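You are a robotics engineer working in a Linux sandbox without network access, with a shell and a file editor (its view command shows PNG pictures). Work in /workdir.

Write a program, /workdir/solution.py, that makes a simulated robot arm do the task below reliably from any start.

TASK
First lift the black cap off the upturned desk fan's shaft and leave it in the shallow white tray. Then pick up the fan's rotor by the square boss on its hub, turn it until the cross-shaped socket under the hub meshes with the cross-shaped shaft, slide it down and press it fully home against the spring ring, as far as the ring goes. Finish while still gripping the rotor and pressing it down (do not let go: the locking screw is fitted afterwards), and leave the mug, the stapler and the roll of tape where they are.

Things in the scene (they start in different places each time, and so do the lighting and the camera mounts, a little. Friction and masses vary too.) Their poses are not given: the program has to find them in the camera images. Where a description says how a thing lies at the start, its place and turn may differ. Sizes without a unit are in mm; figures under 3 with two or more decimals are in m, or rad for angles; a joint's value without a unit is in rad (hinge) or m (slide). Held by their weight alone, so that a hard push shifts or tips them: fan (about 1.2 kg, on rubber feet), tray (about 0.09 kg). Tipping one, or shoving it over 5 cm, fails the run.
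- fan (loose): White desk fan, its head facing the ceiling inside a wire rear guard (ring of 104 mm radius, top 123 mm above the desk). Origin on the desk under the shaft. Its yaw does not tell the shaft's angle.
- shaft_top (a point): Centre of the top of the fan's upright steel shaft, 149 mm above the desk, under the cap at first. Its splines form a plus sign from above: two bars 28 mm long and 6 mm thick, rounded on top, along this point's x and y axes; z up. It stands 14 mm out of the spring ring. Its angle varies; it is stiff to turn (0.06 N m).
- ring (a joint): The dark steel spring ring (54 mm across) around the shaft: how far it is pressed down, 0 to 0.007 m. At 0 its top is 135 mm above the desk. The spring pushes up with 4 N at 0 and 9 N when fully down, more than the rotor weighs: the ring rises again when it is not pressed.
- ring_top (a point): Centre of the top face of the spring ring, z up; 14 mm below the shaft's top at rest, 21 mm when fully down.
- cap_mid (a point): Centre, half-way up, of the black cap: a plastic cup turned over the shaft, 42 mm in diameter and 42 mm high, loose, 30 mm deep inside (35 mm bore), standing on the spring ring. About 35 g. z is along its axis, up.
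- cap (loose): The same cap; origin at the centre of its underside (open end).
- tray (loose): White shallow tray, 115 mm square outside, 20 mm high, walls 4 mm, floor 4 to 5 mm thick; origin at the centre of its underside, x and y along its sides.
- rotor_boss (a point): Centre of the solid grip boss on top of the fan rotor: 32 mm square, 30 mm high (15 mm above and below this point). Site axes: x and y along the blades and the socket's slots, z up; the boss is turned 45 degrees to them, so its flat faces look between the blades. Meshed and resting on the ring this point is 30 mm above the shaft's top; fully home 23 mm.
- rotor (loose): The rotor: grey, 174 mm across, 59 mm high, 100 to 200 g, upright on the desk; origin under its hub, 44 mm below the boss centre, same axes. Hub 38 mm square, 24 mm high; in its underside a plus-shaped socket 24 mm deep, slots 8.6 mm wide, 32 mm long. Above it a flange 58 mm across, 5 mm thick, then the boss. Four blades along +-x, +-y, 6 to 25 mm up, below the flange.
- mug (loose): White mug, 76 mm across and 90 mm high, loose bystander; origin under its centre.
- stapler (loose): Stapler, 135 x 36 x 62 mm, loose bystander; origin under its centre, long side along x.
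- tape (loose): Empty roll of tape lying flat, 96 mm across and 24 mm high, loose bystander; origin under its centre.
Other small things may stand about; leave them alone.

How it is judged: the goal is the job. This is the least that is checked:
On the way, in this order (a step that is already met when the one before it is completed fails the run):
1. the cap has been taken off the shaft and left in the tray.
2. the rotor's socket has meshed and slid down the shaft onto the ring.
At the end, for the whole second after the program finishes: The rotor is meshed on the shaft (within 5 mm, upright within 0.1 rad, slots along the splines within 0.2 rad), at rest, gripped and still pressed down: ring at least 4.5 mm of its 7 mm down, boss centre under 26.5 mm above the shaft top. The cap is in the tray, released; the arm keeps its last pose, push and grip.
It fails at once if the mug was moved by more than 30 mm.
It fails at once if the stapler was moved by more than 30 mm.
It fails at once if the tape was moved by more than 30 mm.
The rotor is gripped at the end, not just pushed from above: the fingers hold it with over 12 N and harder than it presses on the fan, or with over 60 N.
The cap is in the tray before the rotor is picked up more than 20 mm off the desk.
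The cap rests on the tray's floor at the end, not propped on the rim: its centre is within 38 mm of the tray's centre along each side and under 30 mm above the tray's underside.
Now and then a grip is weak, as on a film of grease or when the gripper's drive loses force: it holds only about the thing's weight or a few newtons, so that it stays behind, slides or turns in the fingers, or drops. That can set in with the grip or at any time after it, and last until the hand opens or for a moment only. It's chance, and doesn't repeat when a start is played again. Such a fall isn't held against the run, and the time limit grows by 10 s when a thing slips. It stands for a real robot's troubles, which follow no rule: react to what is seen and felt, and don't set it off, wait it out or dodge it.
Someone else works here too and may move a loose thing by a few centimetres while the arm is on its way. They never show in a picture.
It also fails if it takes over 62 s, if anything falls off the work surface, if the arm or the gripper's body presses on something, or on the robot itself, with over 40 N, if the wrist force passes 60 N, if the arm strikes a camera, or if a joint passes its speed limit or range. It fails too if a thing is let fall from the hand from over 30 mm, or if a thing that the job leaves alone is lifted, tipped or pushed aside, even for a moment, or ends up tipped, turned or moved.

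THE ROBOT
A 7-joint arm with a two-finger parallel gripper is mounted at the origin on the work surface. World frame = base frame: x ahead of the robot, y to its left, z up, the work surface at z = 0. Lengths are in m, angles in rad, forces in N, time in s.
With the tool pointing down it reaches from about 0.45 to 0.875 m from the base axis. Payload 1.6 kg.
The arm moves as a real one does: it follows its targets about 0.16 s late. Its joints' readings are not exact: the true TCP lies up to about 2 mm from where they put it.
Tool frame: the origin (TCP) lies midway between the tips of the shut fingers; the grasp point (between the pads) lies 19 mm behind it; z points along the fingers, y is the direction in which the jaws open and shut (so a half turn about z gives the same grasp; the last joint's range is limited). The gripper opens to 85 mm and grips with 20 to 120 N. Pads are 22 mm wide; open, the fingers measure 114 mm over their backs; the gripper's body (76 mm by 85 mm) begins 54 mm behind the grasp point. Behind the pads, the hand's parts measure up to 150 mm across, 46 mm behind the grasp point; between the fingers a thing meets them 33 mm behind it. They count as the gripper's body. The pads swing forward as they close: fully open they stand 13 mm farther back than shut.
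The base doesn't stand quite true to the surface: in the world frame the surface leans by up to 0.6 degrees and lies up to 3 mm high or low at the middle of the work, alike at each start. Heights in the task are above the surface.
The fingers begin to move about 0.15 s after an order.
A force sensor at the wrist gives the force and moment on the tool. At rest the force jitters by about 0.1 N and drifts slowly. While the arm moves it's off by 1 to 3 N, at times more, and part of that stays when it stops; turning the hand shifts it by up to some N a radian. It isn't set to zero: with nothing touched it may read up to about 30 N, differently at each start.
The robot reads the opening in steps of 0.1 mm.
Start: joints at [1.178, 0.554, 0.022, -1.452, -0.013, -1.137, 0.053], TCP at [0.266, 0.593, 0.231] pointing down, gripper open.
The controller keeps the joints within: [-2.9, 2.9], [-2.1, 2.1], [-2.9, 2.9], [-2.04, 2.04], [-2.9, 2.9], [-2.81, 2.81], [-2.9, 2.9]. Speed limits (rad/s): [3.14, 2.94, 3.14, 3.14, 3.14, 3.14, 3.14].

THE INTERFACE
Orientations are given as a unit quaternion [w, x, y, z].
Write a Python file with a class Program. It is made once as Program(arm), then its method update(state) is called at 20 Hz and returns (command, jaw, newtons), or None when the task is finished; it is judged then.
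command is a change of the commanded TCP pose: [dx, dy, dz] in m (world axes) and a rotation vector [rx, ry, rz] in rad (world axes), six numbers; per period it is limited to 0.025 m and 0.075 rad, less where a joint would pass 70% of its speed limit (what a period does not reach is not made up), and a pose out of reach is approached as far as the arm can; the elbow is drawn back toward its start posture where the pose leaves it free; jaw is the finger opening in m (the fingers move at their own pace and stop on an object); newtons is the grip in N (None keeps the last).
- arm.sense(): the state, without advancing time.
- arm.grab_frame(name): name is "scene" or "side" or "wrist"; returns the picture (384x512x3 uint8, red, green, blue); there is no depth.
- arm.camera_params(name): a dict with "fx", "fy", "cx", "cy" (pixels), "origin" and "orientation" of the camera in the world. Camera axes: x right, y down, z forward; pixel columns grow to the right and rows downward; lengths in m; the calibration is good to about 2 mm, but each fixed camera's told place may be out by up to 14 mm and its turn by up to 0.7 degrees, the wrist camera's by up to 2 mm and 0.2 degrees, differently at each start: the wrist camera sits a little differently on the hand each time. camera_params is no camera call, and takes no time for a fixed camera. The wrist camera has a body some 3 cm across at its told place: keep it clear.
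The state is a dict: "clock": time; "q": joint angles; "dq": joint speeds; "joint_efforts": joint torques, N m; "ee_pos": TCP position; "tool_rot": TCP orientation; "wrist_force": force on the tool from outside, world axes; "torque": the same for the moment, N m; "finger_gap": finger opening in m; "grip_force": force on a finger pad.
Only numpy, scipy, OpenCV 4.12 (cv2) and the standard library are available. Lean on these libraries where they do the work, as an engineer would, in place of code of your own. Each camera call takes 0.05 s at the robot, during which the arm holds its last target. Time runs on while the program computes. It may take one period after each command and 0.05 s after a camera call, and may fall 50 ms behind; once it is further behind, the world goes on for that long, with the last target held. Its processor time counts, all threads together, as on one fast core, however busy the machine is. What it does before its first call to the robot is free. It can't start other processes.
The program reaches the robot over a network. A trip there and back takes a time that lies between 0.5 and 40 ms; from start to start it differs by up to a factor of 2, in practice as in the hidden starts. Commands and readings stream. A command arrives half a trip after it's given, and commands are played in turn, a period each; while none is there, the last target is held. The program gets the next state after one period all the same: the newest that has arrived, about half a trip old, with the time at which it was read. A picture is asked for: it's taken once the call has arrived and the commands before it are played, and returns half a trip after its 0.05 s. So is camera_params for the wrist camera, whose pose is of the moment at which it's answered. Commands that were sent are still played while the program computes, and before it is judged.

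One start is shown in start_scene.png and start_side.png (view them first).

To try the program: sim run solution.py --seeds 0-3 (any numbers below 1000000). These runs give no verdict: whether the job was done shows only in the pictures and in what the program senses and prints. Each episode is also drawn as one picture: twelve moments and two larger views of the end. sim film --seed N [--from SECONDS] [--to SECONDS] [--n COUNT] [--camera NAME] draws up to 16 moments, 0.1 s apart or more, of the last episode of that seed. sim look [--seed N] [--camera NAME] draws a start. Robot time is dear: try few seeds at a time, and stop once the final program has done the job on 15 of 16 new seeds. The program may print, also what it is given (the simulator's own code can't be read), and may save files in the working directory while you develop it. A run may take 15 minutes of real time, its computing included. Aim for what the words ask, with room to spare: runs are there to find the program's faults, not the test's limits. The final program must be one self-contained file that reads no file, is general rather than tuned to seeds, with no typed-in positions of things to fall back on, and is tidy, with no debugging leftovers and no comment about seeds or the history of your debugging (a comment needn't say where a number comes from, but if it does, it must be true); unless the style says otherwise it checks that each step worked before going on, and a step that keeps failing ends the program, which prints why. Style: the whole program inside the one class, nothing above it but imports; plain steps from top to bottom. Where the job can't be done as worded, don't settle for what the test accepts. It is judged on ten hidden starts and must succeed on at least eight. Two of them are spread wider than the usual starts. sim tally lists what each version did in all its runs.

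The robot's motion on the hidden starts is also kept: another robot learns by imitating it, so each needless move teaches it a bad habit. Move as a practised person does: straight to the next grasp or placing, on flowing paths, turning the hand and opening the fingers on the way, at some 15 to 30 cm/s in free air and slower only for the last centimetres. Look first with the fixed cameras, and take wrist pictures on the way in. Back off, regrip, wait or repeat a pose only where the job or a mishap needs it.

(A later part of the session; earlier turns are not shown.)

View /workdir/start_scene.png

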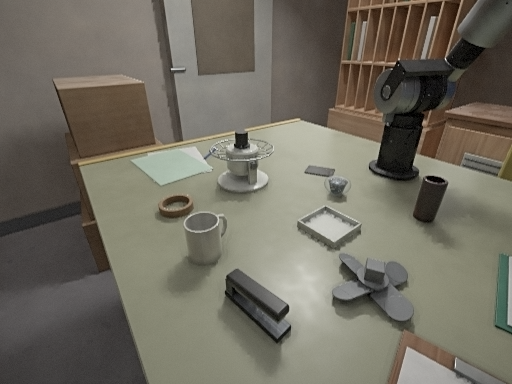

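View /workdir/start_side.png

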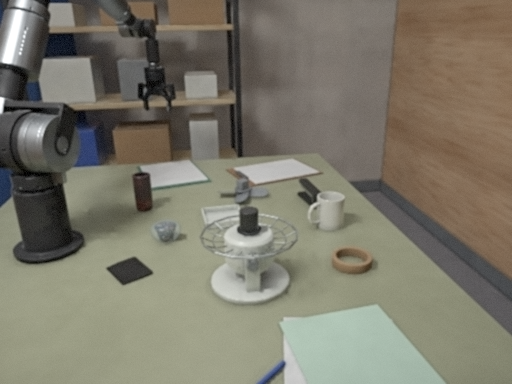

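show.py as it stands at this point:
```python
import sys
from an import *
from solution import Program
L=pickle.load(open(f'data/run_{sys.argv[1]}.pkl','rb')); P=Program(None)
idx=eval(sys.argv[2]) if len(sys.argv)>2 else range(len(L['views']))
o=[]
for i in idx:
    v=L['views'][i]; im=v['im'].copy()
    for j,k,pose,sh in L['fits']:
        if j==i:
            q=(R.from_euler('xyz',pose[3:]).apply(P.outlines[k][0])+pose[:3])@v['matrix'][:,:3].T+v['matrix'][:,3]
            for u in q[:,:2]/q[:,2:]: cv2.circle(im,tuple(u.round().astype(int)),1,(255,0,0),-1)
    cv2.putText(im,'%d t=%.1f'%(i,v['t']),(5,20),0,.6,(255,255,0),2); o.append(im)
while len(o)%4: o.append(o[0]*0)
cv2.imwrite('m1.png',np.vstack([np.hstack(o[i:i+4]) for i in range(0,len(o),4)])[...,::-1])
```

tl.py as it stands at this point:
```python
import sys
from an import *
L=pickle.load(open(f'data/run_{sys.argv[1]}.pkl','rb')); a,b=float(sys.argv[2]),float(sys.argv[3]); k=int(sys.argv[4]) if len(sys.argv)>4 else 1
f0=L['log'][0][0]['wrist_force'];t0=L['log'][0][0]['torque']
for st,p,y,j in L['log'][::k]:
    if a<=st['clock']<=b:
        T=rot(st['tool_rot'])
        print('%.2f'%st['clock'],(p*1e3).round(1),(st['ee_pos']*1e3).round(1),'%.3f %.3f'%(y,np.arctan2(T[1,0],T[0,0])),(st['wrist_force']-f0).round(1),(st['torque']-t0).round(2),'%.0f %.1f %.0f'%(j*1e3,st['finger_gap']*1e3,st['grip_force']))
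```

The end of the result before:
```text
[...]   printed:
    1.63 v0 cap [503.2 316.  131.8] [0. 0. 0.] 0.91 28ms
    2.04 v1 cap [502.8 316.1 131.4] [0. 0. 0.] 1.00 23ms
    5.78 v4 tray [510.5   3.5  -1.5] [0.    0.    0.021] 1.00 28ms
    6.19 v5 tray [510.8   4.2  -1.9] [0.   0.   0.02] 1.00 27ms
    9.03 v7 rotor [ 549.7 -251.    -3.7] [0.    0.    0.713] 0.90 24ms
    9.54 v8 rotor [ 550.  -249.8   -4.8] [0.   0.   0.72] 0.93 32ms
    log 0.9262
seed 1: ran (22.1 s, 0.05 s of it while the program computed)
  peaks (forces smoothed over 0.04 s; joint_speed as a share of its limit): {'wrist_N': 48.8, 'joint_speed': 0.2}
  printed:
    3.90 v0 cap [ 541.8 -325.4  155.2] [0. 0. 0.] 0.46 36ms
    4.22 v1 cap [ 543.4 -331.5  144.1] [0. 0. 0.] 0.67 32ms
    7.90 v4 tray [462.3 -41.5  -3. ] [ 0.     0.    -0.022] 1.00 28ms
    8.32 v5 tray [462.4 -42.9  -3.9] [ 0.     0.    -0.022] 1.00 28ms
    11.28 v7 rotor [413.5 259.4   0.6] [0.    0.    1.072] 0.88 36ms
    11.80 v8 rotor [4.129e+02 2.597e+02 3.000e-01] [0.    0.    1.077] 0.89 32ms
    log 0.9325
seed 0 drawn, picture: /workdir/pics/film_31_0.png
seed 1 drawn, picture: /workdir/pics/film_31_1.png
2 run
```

```bash
cd /workdir; python3 show.py 0.9325; cp m1.png m2.png; python3 show.py 0.9262; python3 tl.py 0.9262 14.3 20; python3 tl.py 0.9325 3.5 7 2;  python3 tl.py 0.9325 19 22
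```

View /workdir/m1.png

View /workdir/m2.png

```text
14.30 [501.9 311.6 193.7] [497.6 292.5 203.6] 1.361 1.360 [-0.7  0.3 -1.7] [-0.    0.03  0.  ] 0 30.6 85
14.35 [502.6 315.  191.9] [498.4 295.8 201.6] 1.361 1.360 [-0.5 -0.4 -1.7] [-0.03  0.03 -0.  ] 0 30.6 85
14.40 [502.6 315.  191.9] [499.7 300.3 199.7] 1.361 1.360 [-0.1 -1.3 -1.7] [-0.03  0.01  0.  ] 0 30.6 85
14.51 [502.6 315.  191.9] [501.7 310.3 194.4] 1.361 1.361 [-0.2  1.  -0.9] [ 0.08 -0.01  0.  ] 0 30.6 85
14.56 [502.6 315.  191.9] [501.9 312.9 192.5] 1.361 1.362 [-0.3  0.6 -2.1] [0.08 0.01 0.01] 0 30.6 85
14.61 [502.6 315.  191.9] [502.  313.9 191.6] 1.361 1.363 [-0.5  0.2 -1.9] [0.05 0.01 0.01] 0 30.6 85
14.66 [502.6 315.  191.9] [502.3 314.2 191.5] 1.361 1.363 [-0.8  0.2 -2. ] [0.03 0.01 0.  ] 0 30.6 85
14.71 [502.6 315.  191.9] [502.8 314.1 191.9] 1.361 1.362 [-0.5  0.  -1.6] [0.02 0.   0.  ] 0 30.6 85
14.76 [502.6 315.  191.9] [502.9 314.2 192.2] 1.361 1.361 [-0.5  0.1 -1.6] [ 0.02  0.01 -0.  ] 0 30.6 85
14.81 [502.6 315.  191.9] [503.  314.3 192.5] 1.361 1.361 [-0.3  0.3 -1.4] [0.01 0.01 0.  ] 0 30.6 85
14.86 [502.6 315.  191.4] [503.  314.5 192.6] 1.361 1.361 [-0.6 -0.  -1.7] [ 0.02  0.   -0.  ] 0 30.6 85
14.97 [502.6 315.  190.9] [502.9 314.6 192.5] 1.361 1.360 [-0.6  0.1 -1.5] [0.01 0.01 0.01] 0 30.6 85
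15.02 [502.6 315.  190.4] [502.8 314.7 192.3] 1.361 1.361 [-0.8 -0.2 -1.9] [0.01 0.02 0.  ] 0 30.6 85
15.07 [502.6 315.  189.9] [502.8 314.8 192. ] 1.361 1.361 [-0.6  0.2 -1.4] [0.01 0.01 0.  ] 0 30.6 85
15.12 [502.6 315.  189.4] [502.8 314.9 191.6] 1.361 1.361 [-0.6  0.2 -1.5] [0.02 0.02 0.  ] 0 30.6 85
15.17 [502.6 315.  188.9] [502.7 314.9 191.2] 1.361 1.361 [-0.9  0.3 -1.5] [0.01 0.02 0.  ] 0 30.6 85
15.22 [502.6 315.  188.4] [502.7 314.9 190.6] 1.361 1.361 [-0.5  0.1 -1.6] [0.01 0.01 0.01] 0 30.6 85
15.27 [502.6 315.  187.9] [502.7 314.9 190.1] 1.361 1.361 [-0.5  0.1 -1.6] [0.01 0.02 0.  ] 0 30.6 85
15.32 [502.6 315.  187.4] [502.7 314.9 189.5] 1.361 1.361 [-0.7 -0.1 -1.7] [0.01 0.01 0.01] 0 30.6 85
15.37 [502.6 315.  186.9] [502.7 314.9 189. ] 1.361 1.361 [-0.5 -0.1 -1.7] [0.02 0.01 0.01] 0 30.6 85
15.42 [502.6 315.  186.4] [502.6 314.9 188.5] 1.361 1.361 [-0.7 -0.1 -1.4] [ 0.01  0.01 -0.  ] 0 30.6 85
15.47 [502.6 315.  185.9] [502.6 315.  188. ] 1.361 1.361 [-0.6  0.1 -1.7] [0.02 0.01 0.  ] 0 30.6 85
15.52 [502.6 315.  185.4] [502.6 315.  187.5] 1.361 1.361 [-0.9 -0.  -1.6] [0.01 0.01 0.  ] 0 30.6 85
15.57 [502.6 315.  184.9] [502.6 315.  187. ] 1.361 1.361 [-0.4 -0.1 -1.6] [0.01 0.01 0.  ] 0 30.6 85
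15.62 [502.6 315.  184.4] [502.6 315.  186.5] 1.361 1.361 [ 0.  -0.  -1.4] [ 0.02  0.   -0.  ] 0 30.6 85
15.67 [502.6 315.  184.4] [502.7 315.  186.2] 1.361 1.361 [-0.8 -0.2  2.8] [0.01 0.16 0.01] 0 30.6 85
15.72 [502.6 315.  184.4] [502.9 315.1 186. ] 1.361 1.361 [-0.8 -0.1  5. ] [0.01 0.19 0.01] 0 30.6 85
15.77 [502.6 315.  184.4] [503.2 315.2 185.9] 1.361 1.361 [-1.  -0.2  6.8] [0.01 0.25 0.01] 0 30.6 86
15.82 [502.6 315.  184.4] [503.3 315.3 185.9] 1.361 1.361 [-1.3 -0.2  7.8] [0.01 0.28 0.  ] 0 30.6 86
15.87 [502.6 315.  184.4] [503.4 315.3 185.9] 1.361 1.361 [-1.4 -0.1  7.9] [-0.    0.3   0.01] 0 30.6 86
15.92 [502.6 315.  184.4] [503.4 315.3 185.9] 1.361 1.361 [-1.5 -0.2  8. ] [-0.01  0.3  -0.  ] 0 30.6 86
15.97 [502.6 315.  184.4] [503.4 315.3 185.9] 1.361 1.361 [-1.5 -0.2  8.1] [-0.01  0.31  0.  ] 0 30.6 86
16.02 [502.6 315.  184.4] [503.4 315.3 185.9] 1.361 1.361 [-1.6 -0.2  8.2] [-0.01  0.32  0.  ] 0 30.6 86
16.07 [502.6 315.  184.4] [503.4 315.3 185.9] 1.361 1.361 [-1.4 -0.3  8. ] [-0.01  0.31  0.01] 0 30.6 86
16.12 [502.6 315.  184.4] [503.4 315.3 185.9] 1.361 1.361 [-1.4 -0.1  8. ] [-0.   0.3 -0. ] 0 30.6 86
16.17 [502.6 315.  184.4] [503.4 315.4 185.9] 1.361 1.361 [-1.5 -0.2  8.1] [-0.01  0.32 -0.  ] 0 30.6 86
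16.22 [502.6 315.  184.4] [503.4 315.4 185.9] 1.361 1.361 [-1.5 -0.2  8.1] [0.  0.3 0. ] 0 30.6 86
16.27 [502.6 315.  184.4] [503.4 315.4 185.9] 1.361 1.361 [-1.6 -0.3  8.2] [-0.01  0.33  0.01] 0 30.6 86
3.58 [ 527.6 -268.2  258.3] [ 516.2 -221.9  257.6] -1.112 -1.052 [-2.9  0.5 -1.8] [ 0.04 -0.    0.01] 72 72.0 0
3.68 [ 531.3 -284.5  258.8] [ 521.4 -246.4  258. ] -1.124 -1.087 [-3.1  0.9 -1.7] [0.04 0.   0.01] 72 72.0 0
3.78 [ 534.  -296.7  259.2] [ 526.  -266.7  258.3] -1.131 -1.112 [-1.5  2.1  0.3] [ 0.03 -0.01  0.01] 72 72.0 0
3.95 [ 536.8 -307.9  252.8] [ 531.1 -291.6  258.7] -1.135 -1.134 [-3.5  0.3 -1.8] [-0.01 -0.01  0.01] 72 72.0 0
4.05 [ 539.1 -316.   242.3] [ 533.2 -299.   258.1] -1.138 -1.136 [-2.2  2.3  0.6] [ 0.06 -0.01  0.02] 72 72.0 0
4.15 [ 540.5 -321.1  232.4] [ 536.2 -306.8  252.8] -1.139 -1.136 [-2.   1.1  1. ] [0.05 0.   0.01] 72 72.0 0
4.32 [ 541.1 -323.1  217.5] [ 539.  -317.   238.8] -1.139 -1.139 [-2.   1.2 -0.5] [0.06 0.02 0.01] 72 72.0 0
4.42 [ 541.6 -325.1  202.7] [ 541.3 -321.1  231.7] -1.139 -1.139 [-1.9  0.9  1.1] [ 0.04 -0.    0.01] 72 72.0 0
4.52 [ 542.2 -327.1  187.8] [ 541.9 -323.   218.8] -1.140 -1.139 [-1.6  1.8  0.8] [0.06 0.01 0.01] 72 72.0 0
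4.62 [ 542.7 -329.1  173.5] [ 542.1 -324.7  203.7] -1.140 -1.139 [-1.8  1.6  0.5] [0.06 0.   0.01] 72 72.0 0
4.72 [ 543.1 -330.5  162.8] [ 542.5 -326.8  188.6] -1.140 -1.139 [-1.8  0.7  0.1] [ 0.05 -0.    0.02] 72 72.0 0
4.82 [ 543.3 -331.3  157.2] [ 542.7 -328.7  174.7] -1.140 -1.139 [-2.6  1.4 -0.5] [ 0.05 -0.    0.01] 72 72.0 0
4.92 [ 543.4 -331.5  156.1] [ 542.9 -330.2  164.1] -1.140 -1.140 [-2.7  1.6 -0.8] [0.05 0.   0.01] 72 72.0 0
5.02 [ 543.4 -331.5  156.1] [ 543.  -331.   158.4] -1.140 -1.140 [-2.6  1.   0.1] [ 0.05 -0.    0.02] 0 72.0 0
5.12 [ 543.4 -331.5  156.1] [ 543.2 -331.4  156.3] -1.140 -1.140 [-2.4  1.4  0.1] [0.05 0.   0.02] 0 72.0 0
5.22 [ 543.4 -331.5  156.1] [ 543.4 -331.4  155.6] -1.140 -1.140 [-2.4  1.7  0.1] [ 0.05 -0.    0.02] 0 60.3 0
5.32 [ 543.4 -331.5  156.1] [ 543.2 -331.6  156. ] -1.140 -1.140 [-7.5 -0.7  5.4] [-0.41  1.03  0.09] 0 45.2 3
5.42 [ 543.4 -331.5  156.1] [ 542.2 -332.9  156.8] -1.140 -1.142 [-6.4 -1.1  3.4] [-0.37  0.78  0.11] 0 39.2 29
5.52 [ 543.4 -331.5  156.1] [ 542.3 -332.8  156.8] -1.140 -1.141 [-7.1 -1.8  5. ] [-0.51  0.97  0.11] 0 39.2 29
5.67 [ 543.4 -331.5  162.8] [ 542.3 -332.8  156.8] -1.140 -1.141 [-7.1 -1.7  4.8] [-0.52  0.97  0.11] 0 39.2 29
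5.78 [ 543.4 -331.5  177.1] [ 542.3 -332.9  157.6] -1.140 -1.142 [-6.7 -1.5  2.5] [-0.5   0.85  0.11] 0 39.1 29
5.88 [ 543.4 -331.5  192.1] [ 541.6 -331.5  162.7] -1.140 -1.142 [-5.5 -1.1 -2.1] [-0.51  0.6   0.07] 0 39.1 30
5.97 [ 542.9 -329.7  204.9] [ 543.3 -330.6  175.6] -1.140 -1.141 [-3.5  1.1 -1.1] [ 0.06 -0.01  0.01] 0 39.1 30
6.08 [ 540.6 -320.9  212.5] [ 544.6 -330.4  191.2] -1.140 -1.139 [-1.7  0.3  1. ] [ 0.04 -0.01  0.02] 0 39.1 30
6.17 [ 536.5 -305.4  214.2] [ 543.4 -328.6  203.7] -1.140 -1.141 [-3.1  1.  -0.2] [0.03 0.04 0.01] 0 39.1 30
6.28 [ 531.5 -286.6  210.5] [ 540.8 -321.6  211.5] -1.140 -1.144 [-2.   0.5  0.8] [-0.02 -0.03  0.01] 0 39.1 30
6.38 [ 527.5 -271.5  207.4] [ 536.  -306.1  212.8] -1.140 -1.144 [-3.3  1.9 -0.4] [ 0.04 -0.    0.02] 0 39.1 30
6.47 [ 524.5 -260.5  205. ] [ 531.7 -288.5  211.1] -1.140 -1.142 [-2.   1.2 -1.2] [0.08 0.   0.01] 0 39.1 30
6.58 [ 522.7 -253.8  203.6] [ 528.  -273.3  208.6] -1.140 -1.141 [-3.4  2.2  0.4] [0.08 0.01 0.01] 0 39.1 30
6.67 [ 521.3 -248.4  202.5] [ 525.2 -262.1  206.3] -1.140 -1.140 [-3.1  1.2 -0.2] [0.08 0.   0.01] 0 39.1 30
6.83 [ 517.6 -234.6  199.5] [ 522.9 -253.3  203.9] -1.140 -1.140 [-2.4  1.6 -1.1] [ 0.05 -0.01  0.01] 0 39.1 30
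6.93 [ 511.7 -212.1  194.8] [ 520.9 -247.7  201.7] -1.140 -1.143 [-3.4  0.7 -0.1] [-0.01 -0.01  0.02] 0 39.1 30
19.03 [ 543.1 -330.4  187.2] [ 543.2 -330.4  189.2] -1.347 -1.347 [-2.5  1.6 -1.3] [ 0.06 -0.01  0.02] 0 30.7 79
19.08 [ 543.1 -330.4  186.7] [ 543.2 -330.4  188.7] -1.347 -1.347 [-2.2  1.4 -1.5] [ 0.06 -0.01  0.03] 0 30.7 79
19.13 [ 543.1 -330.4  186.2] [ 543.2 -330.4  188.2] -1.347 -1.347 [-2.3  1.3 -1.6] [ 0.06 -0.    0.03] 0 30.7 79
19.18 [ 543.1 -330.4  185.7] [ 543.2 -330.4  187.7] -1.347 -1.347 [-2.7  1.4 -1.4] [ 0.06 -0.01  0.02] 0 30.7 79
19.23 [ 543.1 -330.4  185.2] [ 543.2 -330.4  187.2] -1.347 -1.347 [-2.   1.4 -1.4] [ 0.06 -0.01  0.03] 0 30.7 79
19.28 [ 543.1 -330.4  184.7] [ 543.2 -330.4  186.7] -1.347 -1.347 [-2.   1.7 -1.6] [0.06 0.   0.02] 0 30.7 79
19.33 [ 543.1 -330.4  184.2] [ 543.2 -330.4  186.3] -1.347 -1.347 [-2.3  1.5 -1.3] [ 0.06 -0.01  0.03] 0 30.7 79
19.38 [ 543.1 -330.4  183.7] [ 543.2 -330.4  185.7] -1.347 -1.347 [-2.   1.6 -1.4] [ 0.07 -0.01  0.03] 0 30.7 79
19.43 [ 543.1 -330.4  183.2] [ 543.2 -330.4  185.2] -1.347 -1.347 [-2.2  1.7 -1.4] [ 0.06 -0.    0.03] 0 30.7 79
19.48 [ 543.1 -330.4  182.7] [ 543.2 -330.4  184.7] -1.347 -1.347 [-2.4  1.4 -1.5] [ 0.06 -0.01  0.02] 0 30.7 79
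19.53 [ 543.1 -330.4  182.2] [ 543.2 -330.4  184.2] -1.347 -1.347 [-2.2  1.3 -1.5] [ 0.06 -0.01  0.03] 0 30.7 79
19.58 [ 543.1 -330.4  181.7] [ 543.2 -330.4  183.7] -1.347 -1.347 [-2.3  1.5 -1.5] [ 0.06 -0.01  0.02] 0 30.7 79
19.63 [ 543.1 -330.4  181.2] [ 543.2 -330.4  183.2] -1.347 -1.347 [-2.4  1.5 -1.4] [ 0.06 -0.01  0.03] 0 30.7 79
19.68 [ 543.1 -330.4  180.7] [ 543.2 -330.4  182.8] -1.347 -1.347 [-2.8  1.5 -1.4] [ 0.06 -0.    0.02] 0 30.7 79
19.73 [ 543.1 -330.4  180.2] [ 543.2 -330.4  182.3] -1.347 -1.347 [-2.5  1.5 -1.4] [ 0.06 -0.    0.02] 0 30.7 79
19.78 [ 543.1 -330.4  179.7] [ 543.2 -330.4  181.8] -1.347 -1.347 [-2.1  1.2 -1.3] [0.06 0.   0.02] 0 30.7 79
19.83 [ 543.1 -330.4  179.2] [ 543.2 -330.4  181.3] -1.347 -1.347 [-2.2  1.6 -1.5] [ 0.06 -0.01  0.03] 0 30.7 79
19.88 [ 543.1 -330.4  178.7] [ 543.2 -330.4  180.9] -1.347 -1.347 [-2.2  1.6 -1.5] [ 0.06 -0.01  0.02] 0 30.7 79
19.93 [ 543.1 -330.4  178.2] [ 543.2 -330.4  180.4] -1.347 -1.347 [-2.4  1.5 -1.5] [ 0.06 -0.01  0.02] 0 30.7 79
19.98 [ 543.1 -330.4  177.7] [ 543.2 -330.4  179.9] -1.347 -1.347 [-2.7  1.7 -1.4] [ 0.06 -0.    0.03] 0 30.7 79
20.03 [ 543.1 -330.4  177.2] [ 543.2 -330.4  179.5] -1.347 -1.347 [-2.5  1.7 -1.5] [ 0.06 -0.    0.03] 0 30.7 79
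20.08 [ 543.1 -330.4  176.7] [ 543.3 -330.4  179.1] -1.347 -1.347 [-2.7  1.8 -1.5] [ 0.06 -0.01  0.02] 0 30.7 79
20.13 [ 543.1 -330.4  176.7] [ 543.3 -330.4  178.7] -1.347 -1.347 [-2.8  2.   2.3] [0.15 0.08 0.03] 0 30.7 80
20.18 [ 543.1 -330.4  176.7] [ 543.3 -330.5  178.6] -1.347 -1.347 [-3.3  2.8  6.7] [0.4  0.27 0.02] 0 30.7 80
20.23 [ 543.1 -330.4  176.7] [ 543.4 -330.6  178.5] -1.347 -1.347 [-3.7  3.7 10.7] [0.59 0.44 0.02] 0 30.7 81
20.28 [ 543.1 -330.4  176.7] [ 543.4 -330.7  178.4] -1.347 -1.347 [-4.3  3.8 11.8] [0.67 0.53 0.02] 0 30.7 81
20.33 [ 543.1 -330.4  176.7] [ 543.4 -330.7  178.4] -1.347 -1.347 [-4.3  3.8 11.9] [0.68 0.57 0.03] 0 30.7 81
20.38 [ 543.1 -330.4  176.7] [ 543.4 -330.7  178.4] -1.347 -1.347 [-4.2  3.8 12.1] [0.69 0.58 0.02] 0 30.7 81
20.43 [ 543.1 -330.4  176.7] [ 543.4 -330.7  178.4] -1.347 -1.347 [-4.4  3.8 11.9] [0.68 0.59 0.02] 0 30.7 81
20.48 [ 543.1 -330.4  176.7] [ 543.4 -330.7  178.4] -1.347 -1.347 [-4.4  3.8 12. ] [0.69 0.58 0.03] 0 30.7 81
20.53 [ 543.1 -330.4  176.7] [ 543.4 -330.7  178.4] -1.347 -1.347 [-4.4  3.8 12. ] [0.69 0.59 0.02] 0 30.7 81
20.58 [ 543.1 -330.4  176.7] [ 543.4 -330.7  178.4] -1.347 -1.347 [-4.5  3.8 12.1] [0.69 0.59 0.02] 0 30.7 81
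20.63 [ 543.1 -330.4  176.7] [ 543.4 -330.7  178.4] -1.347 -1.347 [-4.4  3.8 12.1] [0.7  0.59 0.02] 0 30.7 81
20.68 [ 543.1 -330.4  176.7] [ 543.4 -330.7  178.4] -1.347 -1.347 [-4.4  3.8 12.2] [0.69 0.59 0.02] 0 30.7 81
20.73 [ 543.1 -330.4  176.7] [ 543.4 -330.7  178.4] -1.347 -1.347 [-4.4  3.8 12.2] [0.7  0.59 0.02] 0 30.7 81
```

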